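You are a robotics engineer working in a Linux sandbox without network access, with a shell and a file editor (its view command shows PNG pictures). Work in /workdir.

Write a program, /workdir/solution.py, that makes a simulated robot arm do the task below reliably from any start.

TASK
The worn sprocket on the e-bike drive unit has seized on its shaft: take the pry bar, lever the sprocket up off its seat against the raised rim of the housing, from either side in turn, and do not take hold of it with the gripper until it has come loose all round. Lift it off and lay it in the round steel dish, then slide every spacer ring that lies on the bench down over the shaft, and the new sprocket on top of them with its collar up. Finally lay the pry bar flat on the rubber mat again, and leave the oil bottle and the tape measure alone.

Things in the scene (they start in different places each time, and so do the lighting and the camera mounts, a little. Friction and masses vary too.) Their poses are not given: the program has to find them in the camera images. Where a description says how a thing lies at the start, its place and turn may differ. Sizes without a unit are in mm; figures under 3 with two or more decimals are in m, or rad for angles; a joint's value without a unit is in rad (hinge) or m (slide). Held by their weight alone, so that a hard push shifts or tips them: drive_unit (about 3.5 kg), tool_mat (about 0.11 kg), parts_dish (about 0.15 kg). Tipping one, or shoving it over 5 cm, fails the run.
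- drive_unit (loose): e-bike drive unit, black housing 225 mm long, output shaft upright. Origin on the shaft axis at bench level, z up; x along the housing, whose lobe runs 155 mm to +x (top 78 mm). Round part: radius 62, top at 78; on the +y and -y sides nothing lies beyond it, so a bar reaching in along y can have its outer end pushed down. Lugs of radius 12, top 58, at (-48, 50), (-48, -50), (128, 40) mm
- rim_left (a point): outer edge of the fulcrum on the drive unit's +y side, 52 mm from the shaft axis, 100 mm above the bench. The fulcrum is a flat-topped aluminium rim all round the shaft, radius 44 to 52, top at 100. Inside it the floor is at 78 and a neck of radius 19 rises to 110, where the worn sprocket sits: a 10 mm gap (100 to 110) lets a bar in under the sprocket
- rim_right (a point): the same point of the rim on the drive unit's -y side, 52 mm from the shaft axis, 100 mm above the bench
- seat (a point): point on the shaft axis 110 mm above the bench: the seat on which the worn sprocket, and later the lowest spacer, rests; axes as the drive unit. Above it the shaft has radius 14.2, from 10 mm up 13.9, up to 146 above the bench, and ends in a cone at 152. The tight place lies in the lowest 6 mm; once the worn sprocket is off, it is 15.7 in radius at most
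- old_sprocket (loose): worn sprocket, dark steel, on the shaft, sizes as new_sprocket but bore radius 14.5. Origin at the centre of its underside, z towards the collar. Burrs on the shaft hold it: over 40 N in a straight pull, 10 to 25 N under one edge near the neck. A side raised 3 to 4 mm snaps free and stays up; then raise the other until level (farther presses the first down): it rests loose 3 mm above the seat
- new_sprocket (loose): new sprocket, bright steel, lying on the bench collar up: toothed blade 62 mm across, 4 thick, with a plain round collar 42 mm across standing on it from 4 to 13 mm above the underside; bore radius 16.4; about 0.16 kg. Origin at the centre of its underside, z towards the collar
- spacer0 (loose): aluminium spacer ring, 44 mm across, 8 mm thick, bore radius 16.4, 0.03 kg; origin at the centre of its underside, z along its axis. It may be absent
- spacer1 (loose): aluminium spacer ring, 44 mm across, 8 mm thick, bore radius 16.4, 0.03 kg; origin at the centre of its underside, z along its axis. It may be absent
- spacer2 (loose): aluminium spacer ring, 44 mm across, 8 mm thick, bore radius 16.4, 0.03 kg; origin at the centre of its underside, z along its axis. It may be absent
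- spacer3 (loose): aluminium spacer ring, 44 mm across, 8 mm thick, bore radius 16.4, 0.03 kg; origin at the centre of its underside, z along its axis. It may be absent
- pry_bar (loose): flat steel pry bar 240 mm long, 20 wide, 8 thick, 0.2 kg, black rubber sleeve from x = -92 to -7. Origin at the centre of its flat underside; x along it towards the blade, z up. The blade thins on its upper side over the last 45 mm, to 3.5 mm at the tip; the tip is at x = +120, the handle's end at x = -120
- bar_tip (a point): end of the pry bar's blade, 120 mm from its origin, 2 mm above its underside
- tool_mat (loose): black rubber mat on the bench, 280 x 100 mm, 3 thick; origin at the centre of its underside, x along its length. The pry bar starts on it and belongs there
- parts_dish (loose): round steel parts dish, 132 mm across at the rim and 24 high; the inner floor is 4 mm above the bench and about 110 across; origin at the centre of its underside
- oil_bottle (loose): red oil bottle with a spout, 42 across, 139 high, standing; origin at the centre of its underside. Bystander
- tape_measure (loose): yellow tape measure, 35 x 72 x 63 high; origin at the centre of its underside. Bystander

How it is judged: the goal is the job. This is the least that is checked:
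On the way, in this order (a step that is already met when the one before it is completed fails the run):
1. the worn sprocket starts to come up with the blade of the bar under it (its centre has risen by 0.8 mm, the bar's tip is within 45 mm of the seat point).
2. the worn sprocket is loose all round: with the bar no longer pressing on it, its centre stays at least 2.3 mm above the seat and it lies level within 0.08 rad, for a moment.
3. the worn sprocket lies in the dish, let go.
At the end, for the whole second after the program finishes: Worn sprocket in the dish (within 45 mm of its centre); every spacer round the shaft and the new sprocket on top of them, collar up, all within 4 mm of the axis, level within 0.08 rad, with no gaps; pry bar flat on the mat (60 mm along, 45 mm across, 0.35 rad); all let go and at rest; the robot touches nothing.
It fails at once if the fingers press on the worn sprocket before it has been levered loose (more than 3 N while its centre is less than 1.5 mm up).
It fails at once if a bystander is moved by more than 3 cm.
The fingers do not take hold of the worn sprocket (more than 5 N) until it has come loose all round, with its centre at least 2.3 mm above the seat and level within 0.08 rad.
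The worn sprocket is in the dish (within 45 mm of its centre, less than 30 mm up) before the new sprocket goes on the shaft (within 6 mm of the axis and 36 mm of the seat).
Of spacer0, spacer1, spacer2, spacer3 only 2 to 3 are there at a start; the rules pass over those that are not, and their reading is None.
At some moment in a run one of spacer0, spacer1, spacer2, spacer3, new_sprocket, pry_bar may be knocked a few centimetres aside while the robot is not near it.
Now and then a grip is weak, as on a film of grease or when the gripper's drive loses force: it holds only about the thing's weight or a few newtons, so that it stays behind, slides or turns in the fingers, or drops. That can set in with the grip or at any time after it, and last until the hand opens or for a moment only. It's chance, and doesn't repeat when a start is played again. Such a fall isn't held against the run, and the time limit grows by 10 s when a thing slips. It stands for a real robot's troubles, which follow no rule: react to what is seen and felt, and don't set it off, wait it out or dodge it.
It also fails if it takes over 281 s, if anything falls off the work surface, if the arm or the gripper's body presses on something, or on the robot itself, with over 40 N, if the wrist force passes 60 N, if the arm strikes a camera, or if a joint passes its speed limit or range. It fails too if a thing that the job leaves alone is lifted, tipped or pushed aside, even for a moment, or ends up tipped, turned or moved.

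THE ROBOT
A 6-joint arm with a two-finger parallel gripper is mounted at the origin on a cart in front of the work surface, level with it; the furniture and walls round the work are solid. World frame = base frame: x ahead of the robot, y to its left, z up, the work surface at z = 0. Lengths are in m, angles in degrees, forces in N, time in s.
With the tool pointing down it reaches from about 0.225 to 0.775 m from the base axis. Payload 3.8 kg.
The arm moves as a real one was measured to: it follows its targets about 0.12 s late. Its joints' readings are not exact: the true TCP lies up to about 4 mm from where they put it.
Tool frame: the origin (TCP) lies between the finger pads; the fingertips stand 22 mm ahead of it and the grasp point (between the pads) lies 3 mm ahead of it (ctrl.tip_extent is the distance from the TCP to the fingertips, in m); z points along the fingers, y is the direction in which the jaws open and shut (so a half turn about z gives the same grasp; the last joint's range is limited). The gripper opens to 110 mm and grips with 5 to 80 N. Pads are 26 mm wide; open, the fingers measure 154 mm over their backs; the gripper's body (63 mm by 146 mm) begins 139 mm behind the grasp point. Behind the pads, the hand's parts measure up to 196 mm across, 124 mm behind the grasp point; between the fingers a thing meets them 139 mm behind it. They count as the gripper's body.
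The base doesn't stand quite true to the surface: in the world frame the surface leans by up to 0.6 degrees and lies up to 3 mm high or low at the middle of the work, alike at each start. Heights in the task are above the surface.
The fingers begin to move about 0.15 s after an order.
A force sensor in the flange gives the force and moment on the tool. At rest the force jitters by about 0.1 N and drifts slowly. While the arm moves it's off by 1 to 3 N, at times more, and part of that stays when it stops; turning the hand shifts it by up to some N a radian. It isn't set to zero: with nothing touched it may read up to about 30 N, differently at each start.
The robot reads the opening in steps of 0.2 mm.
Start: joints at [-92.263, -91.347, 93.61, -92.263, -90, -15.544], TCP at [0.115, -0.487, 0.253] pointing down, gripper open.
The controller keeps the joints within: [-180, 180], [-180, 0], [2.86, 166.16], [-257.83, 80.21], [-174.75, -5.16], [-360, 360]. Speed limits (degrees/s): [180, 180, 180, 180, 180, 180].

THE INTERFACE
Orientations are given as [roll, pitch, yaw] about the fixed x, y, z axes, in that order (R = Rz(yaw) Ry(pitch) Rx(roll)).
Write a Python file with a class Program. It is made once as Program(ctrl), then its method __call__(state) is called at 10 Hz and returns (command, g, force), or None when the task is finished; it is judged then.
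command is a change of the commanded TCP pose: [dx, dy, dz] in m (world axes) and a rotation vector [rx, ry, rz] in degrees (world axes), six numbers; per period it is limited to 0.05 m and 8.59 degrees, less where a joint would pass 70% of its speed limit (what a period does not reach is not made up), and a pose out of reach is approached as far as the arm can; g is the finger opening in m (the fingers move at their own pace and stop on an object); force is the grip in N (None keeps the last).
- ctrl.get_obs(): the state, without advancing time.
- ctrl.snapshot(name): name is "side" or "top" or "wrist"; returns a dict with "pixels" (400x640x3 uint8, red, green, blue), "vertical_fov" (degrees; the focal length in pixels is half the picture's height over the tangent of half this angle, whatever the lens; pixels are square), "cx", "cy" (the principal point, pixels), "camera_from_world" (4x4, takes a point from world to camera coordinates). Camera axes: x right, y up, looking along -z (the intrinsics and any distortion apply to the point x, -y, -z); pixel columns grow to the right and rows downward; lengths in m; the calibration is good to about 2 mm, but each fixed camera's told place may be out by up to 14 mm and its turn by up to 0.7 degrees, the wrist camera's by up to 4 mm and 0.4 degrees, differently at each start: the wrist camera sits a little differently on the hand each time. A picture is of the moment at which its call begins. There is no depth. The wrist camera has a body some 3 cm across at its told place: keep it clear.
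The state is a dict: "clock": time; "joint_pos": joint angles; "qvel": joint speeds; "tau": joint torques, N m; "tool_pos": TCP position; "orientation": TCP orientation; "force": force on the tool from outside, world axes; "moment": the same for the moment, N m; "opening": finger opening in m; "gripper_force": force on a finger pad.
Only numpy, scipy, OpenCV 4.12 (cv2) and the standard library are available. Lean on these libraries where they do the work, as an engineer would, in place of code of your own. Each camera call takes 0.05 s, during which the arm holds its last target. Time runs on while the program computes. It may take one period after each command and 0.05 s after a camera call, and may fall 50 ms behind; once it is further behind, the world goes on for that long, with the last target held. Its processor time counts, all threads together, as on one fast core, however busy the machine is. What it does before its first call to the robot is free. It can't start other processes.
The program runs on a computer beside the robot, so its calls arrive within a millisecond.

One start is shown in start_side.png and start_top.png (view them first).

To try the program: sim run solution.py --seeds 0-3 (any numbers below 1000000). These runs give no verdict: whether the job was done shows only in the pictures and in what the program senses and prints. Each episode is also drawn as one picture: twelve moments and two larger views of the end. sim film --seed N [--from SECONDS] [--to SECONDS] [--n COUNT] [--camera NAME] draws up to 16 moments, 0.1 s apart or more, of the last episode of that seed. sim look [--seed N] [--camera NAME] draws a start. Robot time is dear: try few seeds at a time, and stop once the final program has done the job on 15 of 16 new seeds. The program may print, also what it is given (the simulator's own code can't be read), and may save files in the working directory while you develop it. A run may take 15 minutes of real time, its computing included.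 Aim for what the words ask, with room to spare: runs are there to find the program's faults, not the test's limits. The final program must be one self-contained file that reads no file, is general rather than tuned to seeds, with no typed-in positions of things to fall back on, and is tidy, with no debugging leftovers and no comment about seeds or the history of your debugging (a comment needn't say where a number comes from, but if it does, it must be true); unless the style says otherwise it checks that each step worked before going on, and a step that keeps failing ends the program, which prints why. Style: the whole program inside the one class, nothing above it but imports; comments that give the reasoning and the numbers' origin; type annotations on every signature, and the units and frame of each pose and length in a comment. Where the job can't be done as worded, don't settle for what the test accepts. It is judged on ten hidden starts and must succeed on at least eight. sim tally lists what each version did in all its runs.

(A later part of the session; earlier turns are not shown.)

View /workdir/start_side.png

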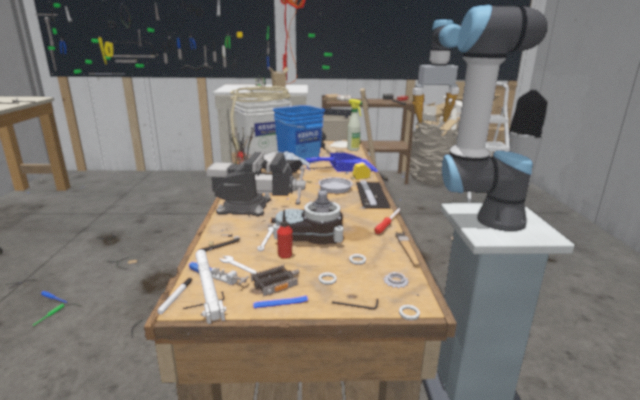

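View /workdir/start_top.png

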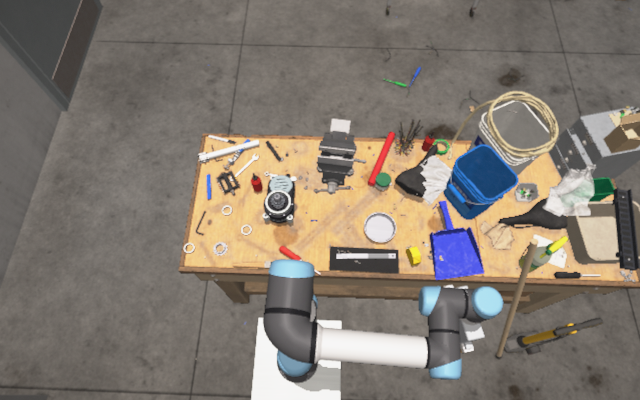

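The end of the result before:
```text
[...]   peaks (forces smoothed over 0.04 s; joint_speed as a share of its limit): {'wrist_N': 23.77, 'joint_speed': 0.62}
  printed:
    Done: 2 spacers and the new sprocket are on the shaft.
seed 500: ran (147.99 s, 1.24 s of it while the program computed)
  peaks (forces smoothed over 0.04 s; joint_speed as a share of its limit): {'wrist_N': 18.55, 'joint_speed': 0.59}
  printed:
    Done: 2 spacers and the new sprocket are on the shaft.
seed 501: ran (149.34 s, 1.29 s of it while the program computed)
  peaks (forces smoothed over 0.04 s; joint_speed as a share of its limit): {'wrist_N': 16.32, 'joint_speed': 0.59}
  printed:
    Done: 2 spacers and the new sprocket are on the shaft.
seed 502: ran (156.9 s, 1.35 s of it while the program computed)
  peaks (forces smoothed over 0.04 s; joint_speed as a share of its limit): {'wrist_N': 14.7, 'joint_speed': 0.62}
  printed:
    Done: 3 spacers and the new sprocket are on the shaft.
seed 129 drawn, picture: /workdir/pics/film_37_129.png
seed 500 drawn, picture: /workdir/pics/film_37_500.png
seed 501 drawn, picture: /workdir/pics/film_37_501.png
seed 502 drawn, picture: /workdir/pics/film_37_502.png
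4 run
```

```bash
cd /workdir && sim film --seed 129 --from 148 --to 157 --n 12 --camera wrist; sim run solution.py --seeds 503-510 2>&1 | grep -v drawn | tail -60
```

```text
picture: /workdir/pics/part_1_129.png
seed 503: ran (159.07 s, 1.02 s of it while the program computed)
  peaks (forces smoothed over 0.04 s; joint_speed as a share of its limit): {'wrist_N': 21.15, 'joint_speed': 0.65}
  printed:
    Done: 3 spacers and the new sprocket are on the shaft.
seed 504: ran (157.11 s, 1.06 s of it while the program computed)
  peaks (forces smoothed over 0.04 s; joint_speed as a share of its limit): {'wrist_N': 19.31, 'joint_speed': 0.6}
  printed:
    Done: 3 spacers and the new sprocket are on the shaft.
seed 505: ran (177.27 s, 1.52 s of it while the program computed)
  peaks (forces smoothed over 0.04 s; joint_speed as a share of its limit): {'wrist_N': 23.35, 'joint_speed': 0.59}
  printed:
    25 s, levering: the bar has moved in the fingers
    127 s, stacking: the grip has gone weak
    Done: 2 spacers and the new sprocket are on the shaft.
seed 506: ran (162.23 s, 1.63 s of it while the program computed)
  peaks (forces smoothed over 0.04 s; joint_speed as a share of its limit): {'wrist_N': 20.21, 'joint_speed': 0.61}
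  printed:
    Done: 2 spacers and the new sprocket are on the shaft.
seed 507: ran (161.11 s, 1.06 s of it while the program computed)
  peaks (forces smoothed over 0.04 s; joint_speed as a share of its limit): {'wrist_N': 20.16, 'joint_speed': 0.55}
  printed:
    111 s, stacking: the grip has gone weak
    Done: 2 spacers and the new sprocket are on the shaft.
seed 508: ran (146.03 s, 0.88 s of it while the program computed)
  peaks (forces smoothed over 0.04 s; joint_speed as a share of its limit): {'wrist_N': 20.96, 'joint_speed': 0.58}
  printed:
    Done: 2 spacers and the new sprocket are on the shaft.
seed 509: ran (147.85 s, 0.9 s of it while the program computed)
  peaks (forces smoothed over 0.04 s; joint_speed as a share of its limit): {'wrist_N': 16.16, 'joint_speed': 0.6}
  printed:
    Done: 2 spacers and the new sprocket are on the shaft.
seed 510: ran (174.09 s, 1.39 s of it while the program computed)
  peaks (forces smoothed over 0.04 s; joint_speed as a share of its limit): {'wrist_N': 19.16, 'joint_speed': 0.62}
  printed:
    Done: 3 spacers and the new sprocket are on the shaft.
8 run
```

```bash
cd /workdir && cat > fin.py <<'E'
import cv2,glob,sys,os,numpy as np
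rows=[]
for n in sys.argv[1:]:
    f=max(glob.glob('pics/film_*_%s.png'%n),key=os.path.getmtime); im=cv2.imread(f)
    a=cv2.resize(im[675:1000,150:550],(369,300)); b=cv2.resize(im[800:1000,740:1060],(480,300),interpolation=cv2.INTER_CUBIC)
    r=np.hstack([a,b]); cv2.putText(r,n,(3,18),0,.7,(0,255,0),2); rows.append(r)
while len(rows)%2: rows.append(rows[0]*0)
cv2.imwrite('m.png',np.vstack([np.hstack(rows[i:i+2]) for i in range(0,len(rows),2)]))
E
python3 fin.py 129 500 501 502 503 504 505 506 507 508 509 510
```

View /workdir/m.png

View /workdir/pics/part_1_129.png

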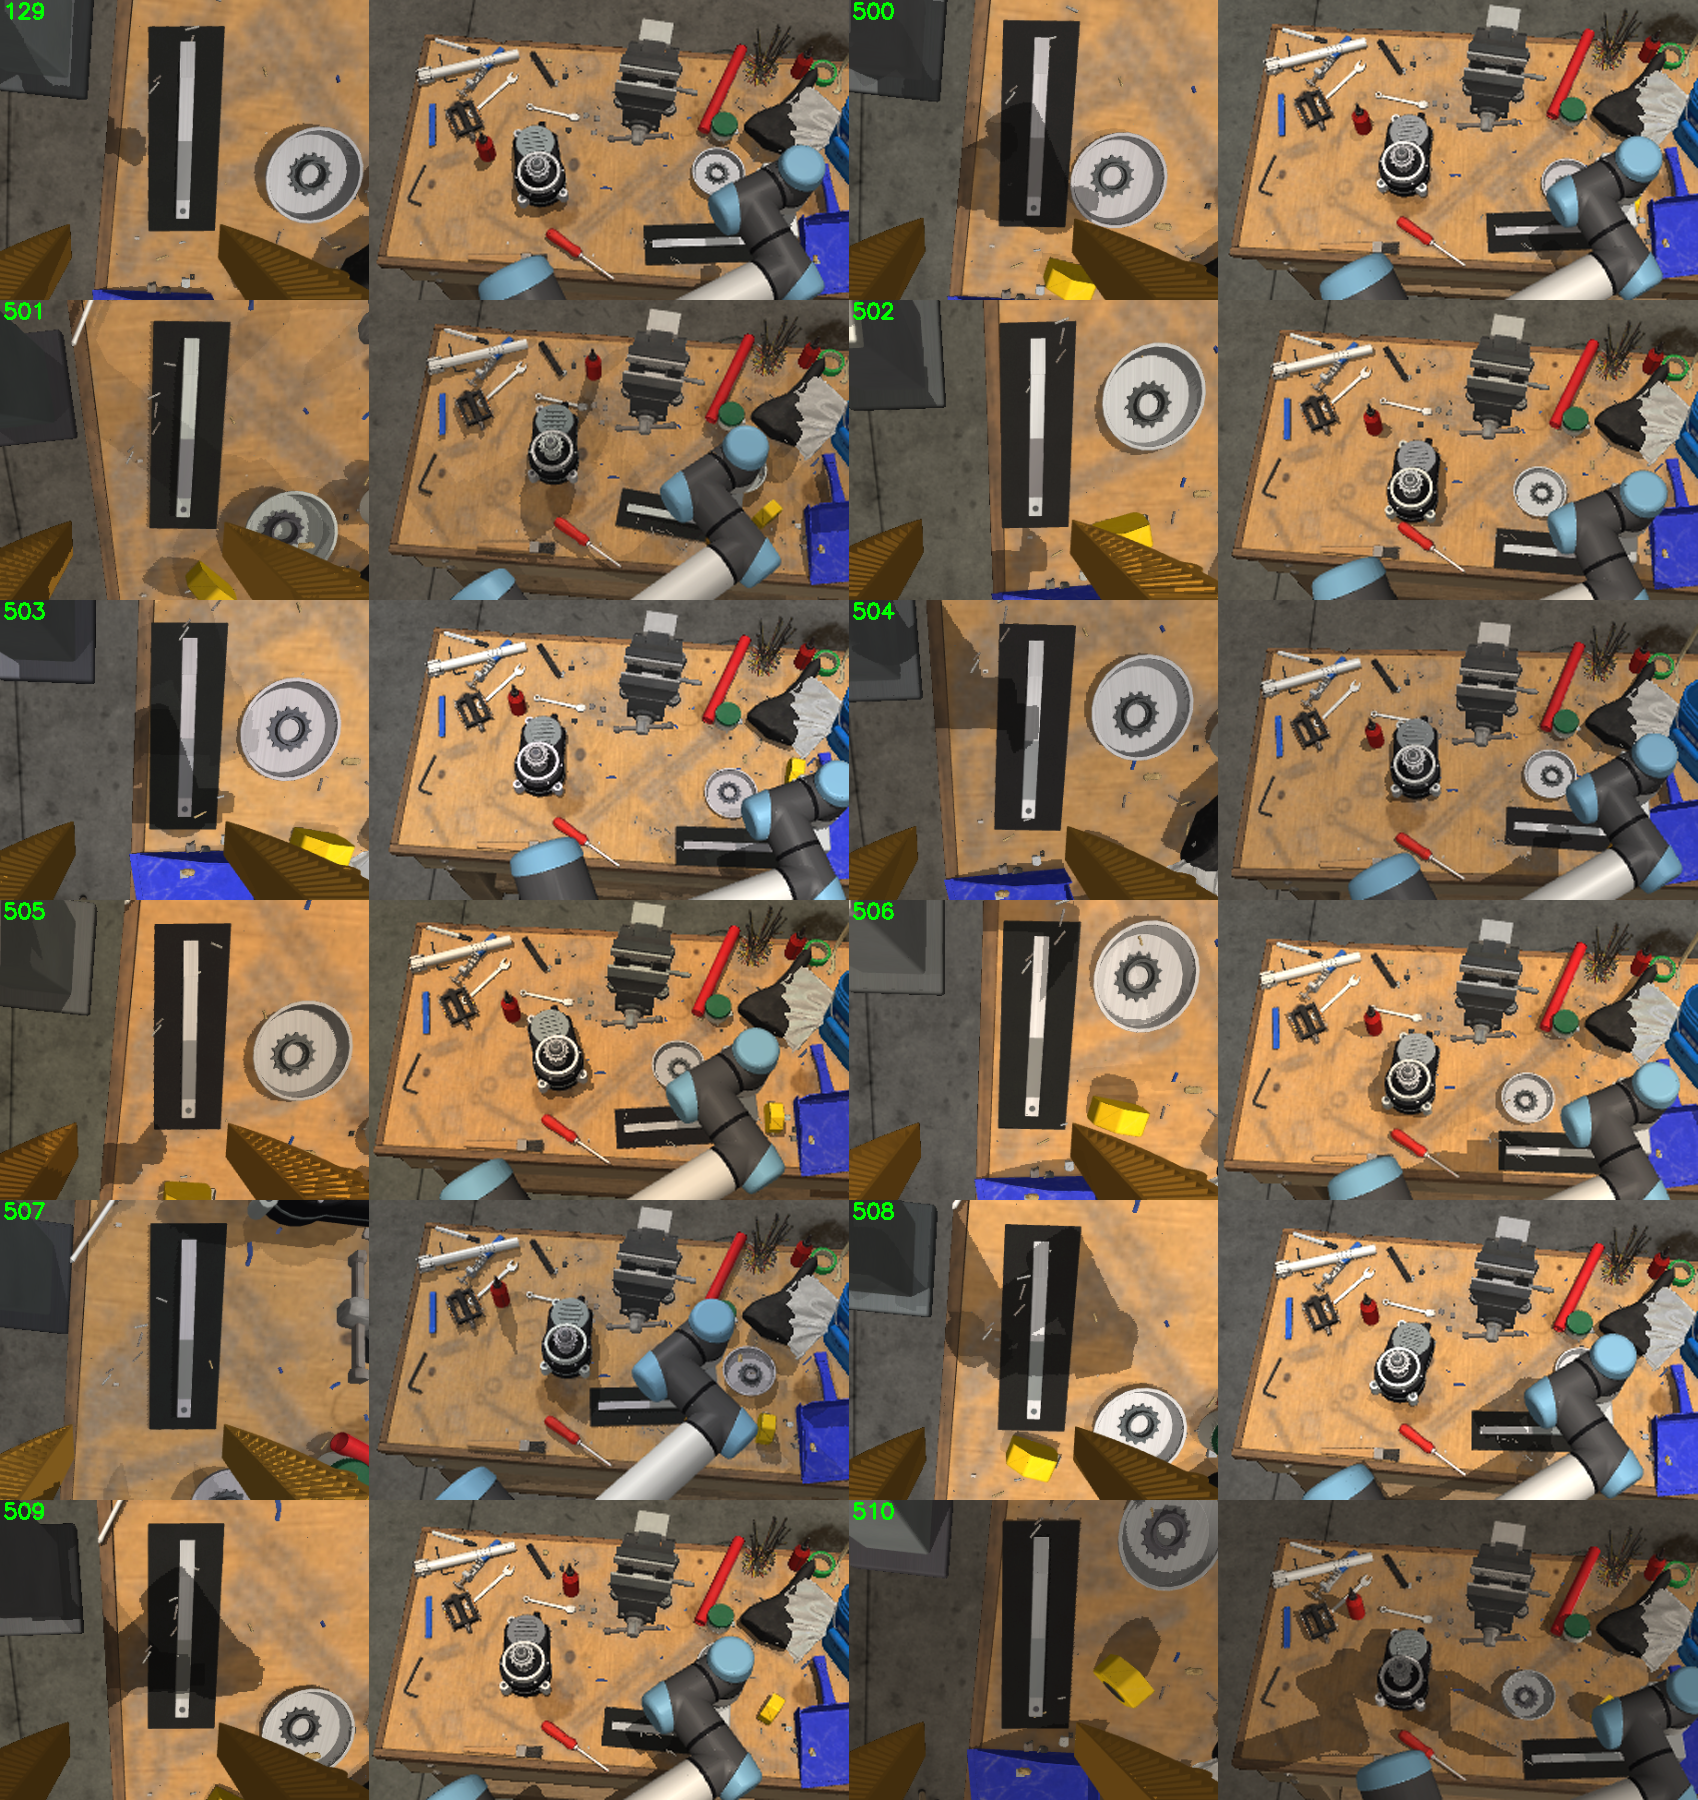

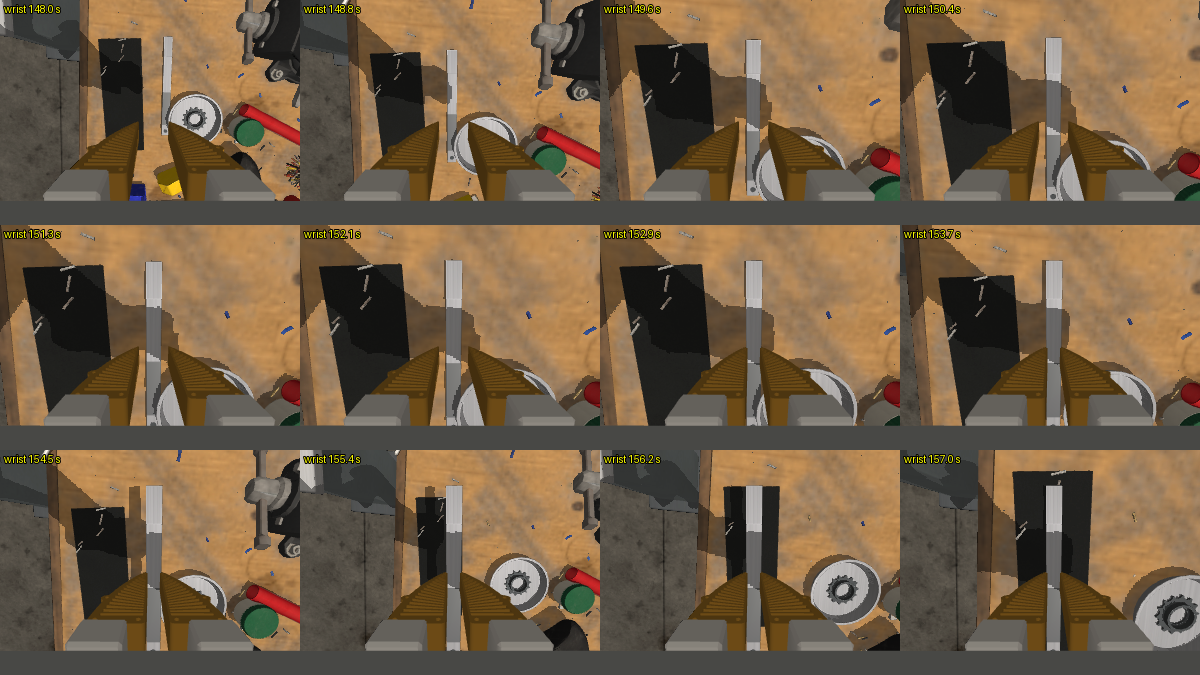

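```bash
cd /workdir && sim run solution.py --seeds 511-515 2>&1 | grep -v drawn | tail -40; python3 fin.py 511 512 513 514 515; cmp solution.py final1.py; sim tally
```

View /workdir/m.png

```text
seed 511: ran (148.84 s, 1.09 s of it while the program computed)
  peaks (forces smoothed over 0.04 s; joint_speed as a share of its limit): {'wrist_N': 16.68, 'joint_speed': 0.58}
  printed:
    Done: 2 spacers and the new sprocket are on the shaft.
seed 512: ran (157.45 s, 1.3 s of it while the program computed)
  peaks (forces smoothed over 0.04 s; joint_speed as a share of its limit): {'wrist_N': 17.5, 'joint_speed': 0.62}
  printed:
    Done: 3 spacers and the new sprocket are on the shaft.
seed 513: ran (171.96 s, 1.01 s of it while the program computed)
  peaks (forces smoothed over 0.04 s; joint_speed as a share of its limit): {'wrist_N': 23.02, 'joint_speed': 0.6}
  printed:
    Done: 3 spacers and the new sprocket are on the shaft.
seed 514: ran (148.88 s, 1.33 s of it while the program computed)
  peaks (forces smoothed over 0.04 s; joint_speed as a share of its limit): {'wrist_N': 12.37, 'joint_speed': 0.58}
  printed:
    Done: 2 spacers and the new sprocket are on the shaft.
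seed 515: ran (147.67 s, 1.02 s of it while the program computed)
  peaks (forces smoothed over 0.04 s; joint_speed as a share of its limit): {'wrist_N': 20.71, 'joint_speed': 0.57}
  printed:
    Done: 2 spacers and the new sprocket are on the shaft.
5 run
versions 1-1: 1 runs
version 2, dev.py: 1 runs, on seeds 1; peak wrist force 45 N, highest fall 0 mm, largest shift of a thing to be left alone 181 mm
version 3, dev.py: 2 runs, on seeds 1; peak wrist force 13 N, highest fall 30 mm, largest shift of a thing to be left alone 0 mm
version 4, dev.py: 1 runs, on seeds 1; peak wrist force 13 N, highest fall 0 mm, largest shift of a thing to be left alone 0 mm
version 5, dev.py: 1 runs, on seeds 1; peak wrist force 27 N, highest fall 0 mm, largest shift of a thing to be left alone 0 mm
version 6, dev.py: 3 runs, on seeds 0-2; peak wrist force 34 N, highest fall 7 mm, largest shift of a thing to be left alone 0 mm
version 7, dev.py: 4 runs, on seeds 1-4; peak wrist force 24 N, highest fall 0 mm, largest shift of a thing to be left alone 0 mm
version 8, dev.py: 4 runs, on seeds 0-3; peak wrist force 24 N, highest fall 138 mm, largest shift of a thing to be left alone 0 mm
version 9, dev.py: 4 runs, on seeds 7,11-12,15; peak wrist force 48 N, highest fall 74 mm, largest shift of a thing to be left alone 0 mm
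version 10, dev.py: 4 runs, on seeds 7,124,134,143; peak wrist force 19 N, highest fall 3 mm, largest shift of a thing to be left alone 0 mm
version 11, dev.py: 4 runs, on seeds 100,120,125,134; peak wrist force 24 N, highest fall 2 mm, largest shift of a thing to be left alone 0 mm
version 12, dev.py: 4 runs, on seeds 12,100,129,139; peak wrist force 18 N, highest fall 8 mm, largest shift of a thing to be left alone 0 mm
version 13, solution.py as it stands: 17 runs, on seeds 129,500-515; peak wrist force 24 N, highest fall 0 mm, largest shift of a thing to be left alone 0 mm
```

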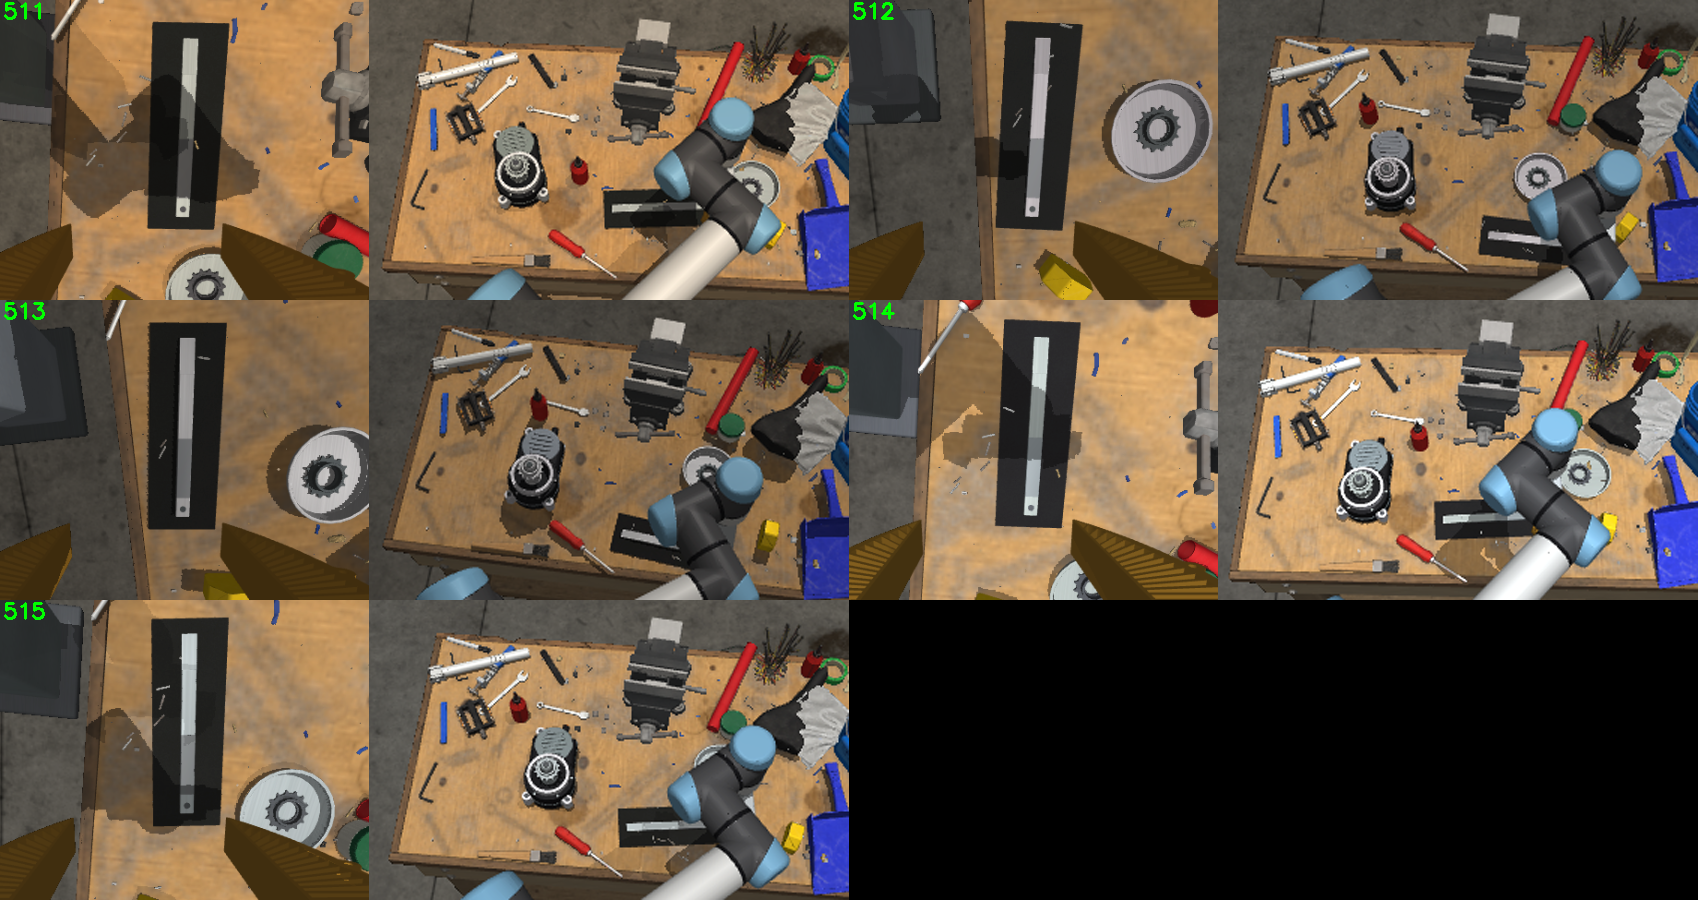

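```bash
cd /workdir && a=$(sim film --seed 506 --from 139 --to 157 --n 4 --camera wrist | awk '{print $2}'); b=$(sim film --seed 510 --from 151 --to 169 --n 4 --camera wrist| awk '{print $2}'); c=$(sim film --seed 513 --from 149 --to 167 --n 4 --camera wrist| awk '{print $2}'); python3 -c "
import cv2,numpy as np
cv2.imwrite('m.png',np.vstack([cv2.imread(f) for f in '$a $b $c'.split()]))"
```

View /workdir/m.png

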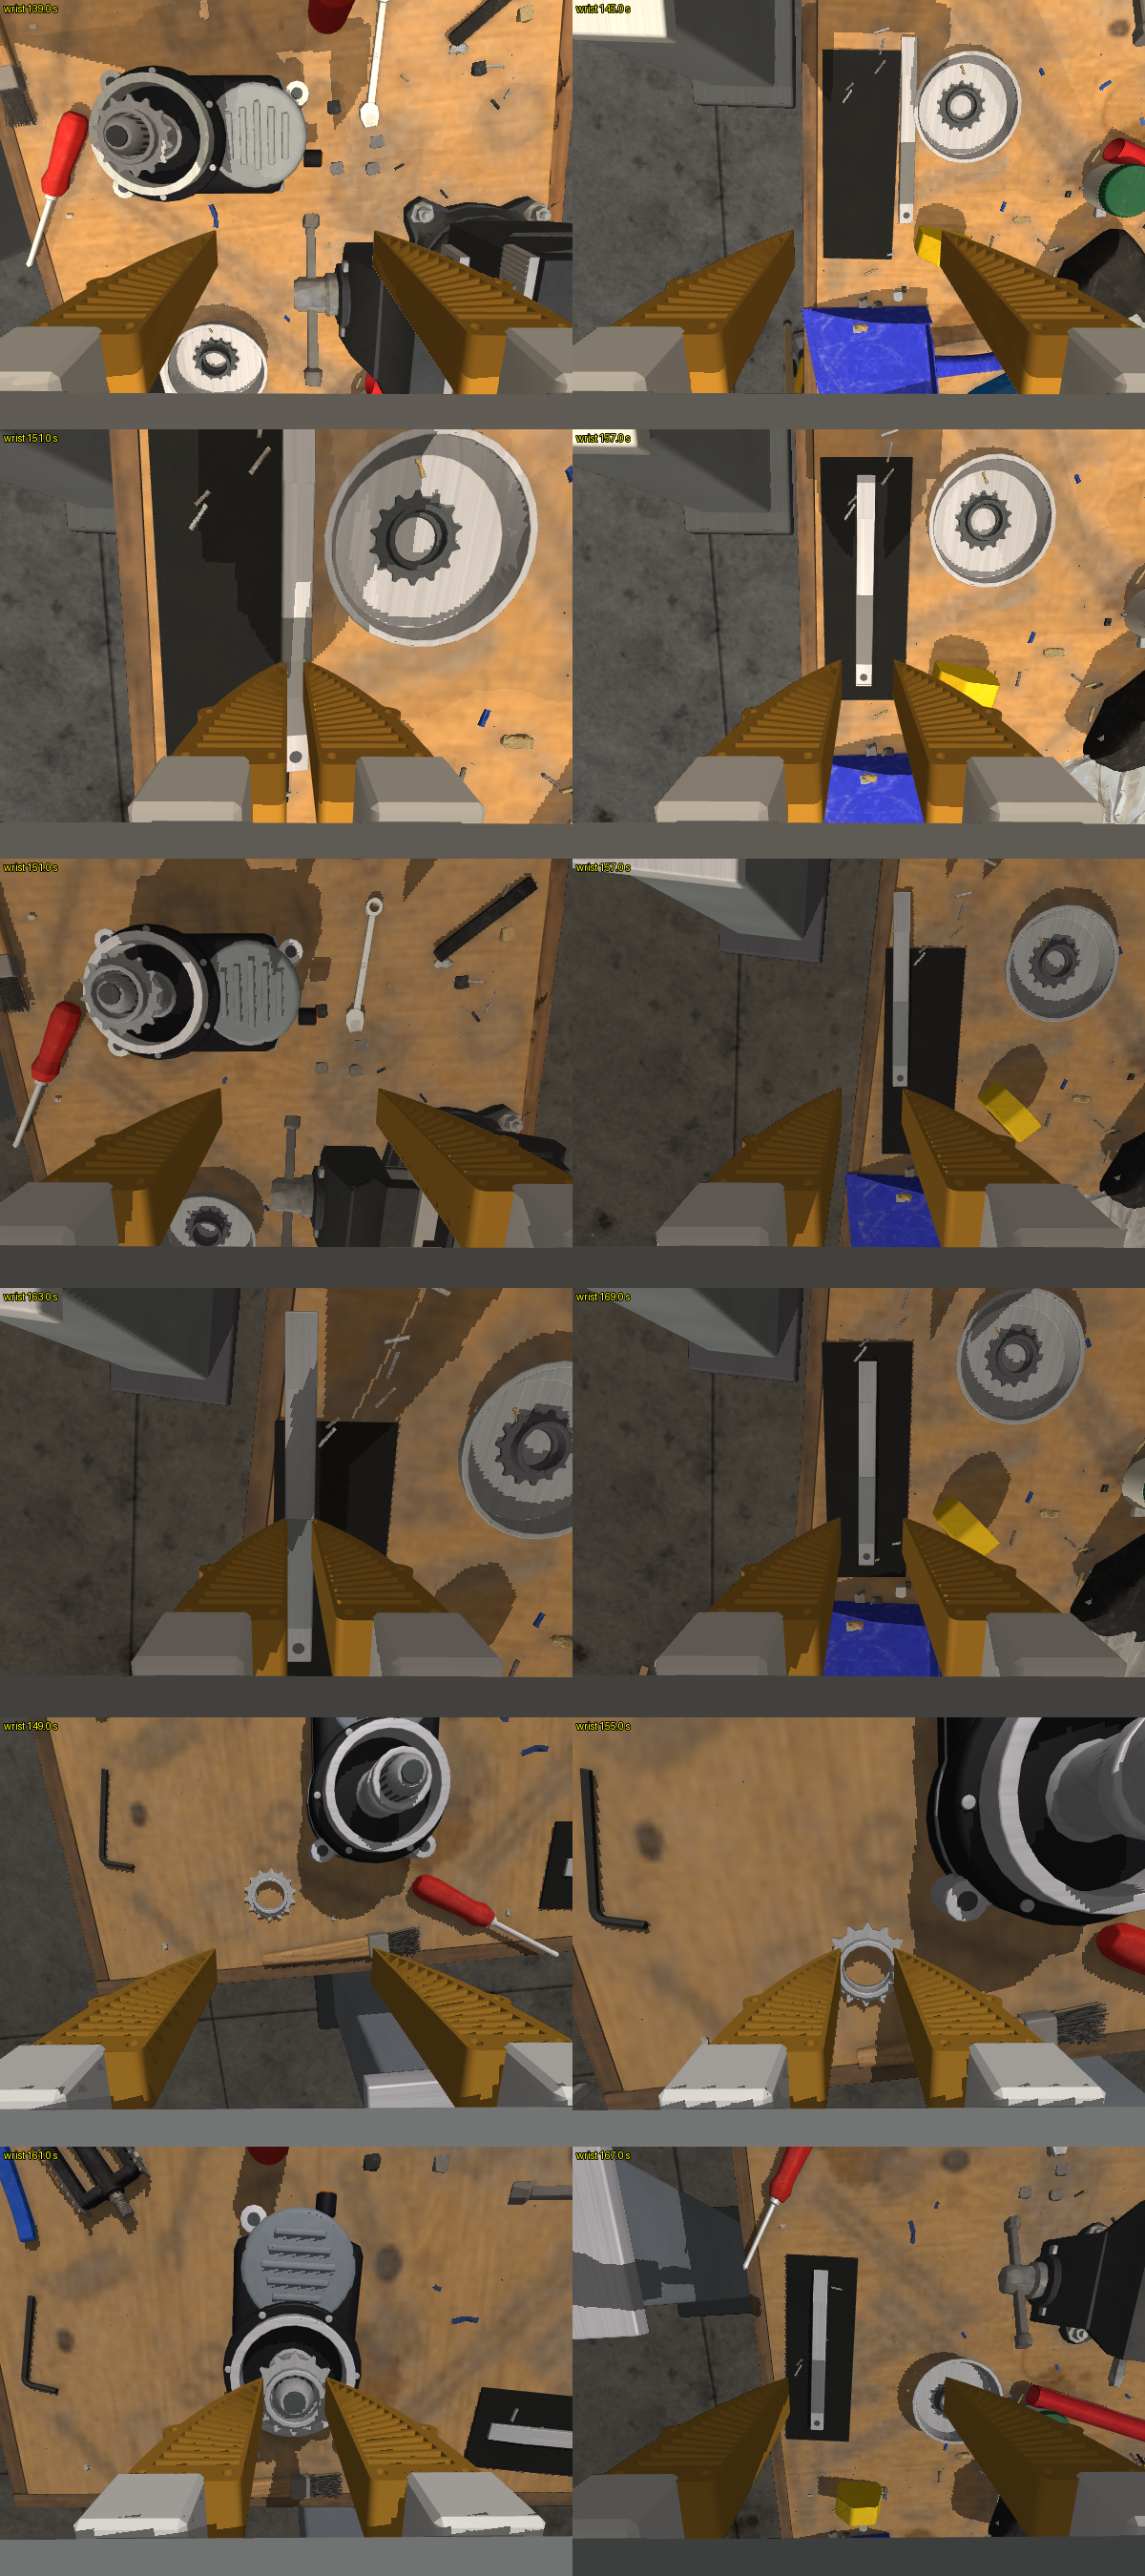

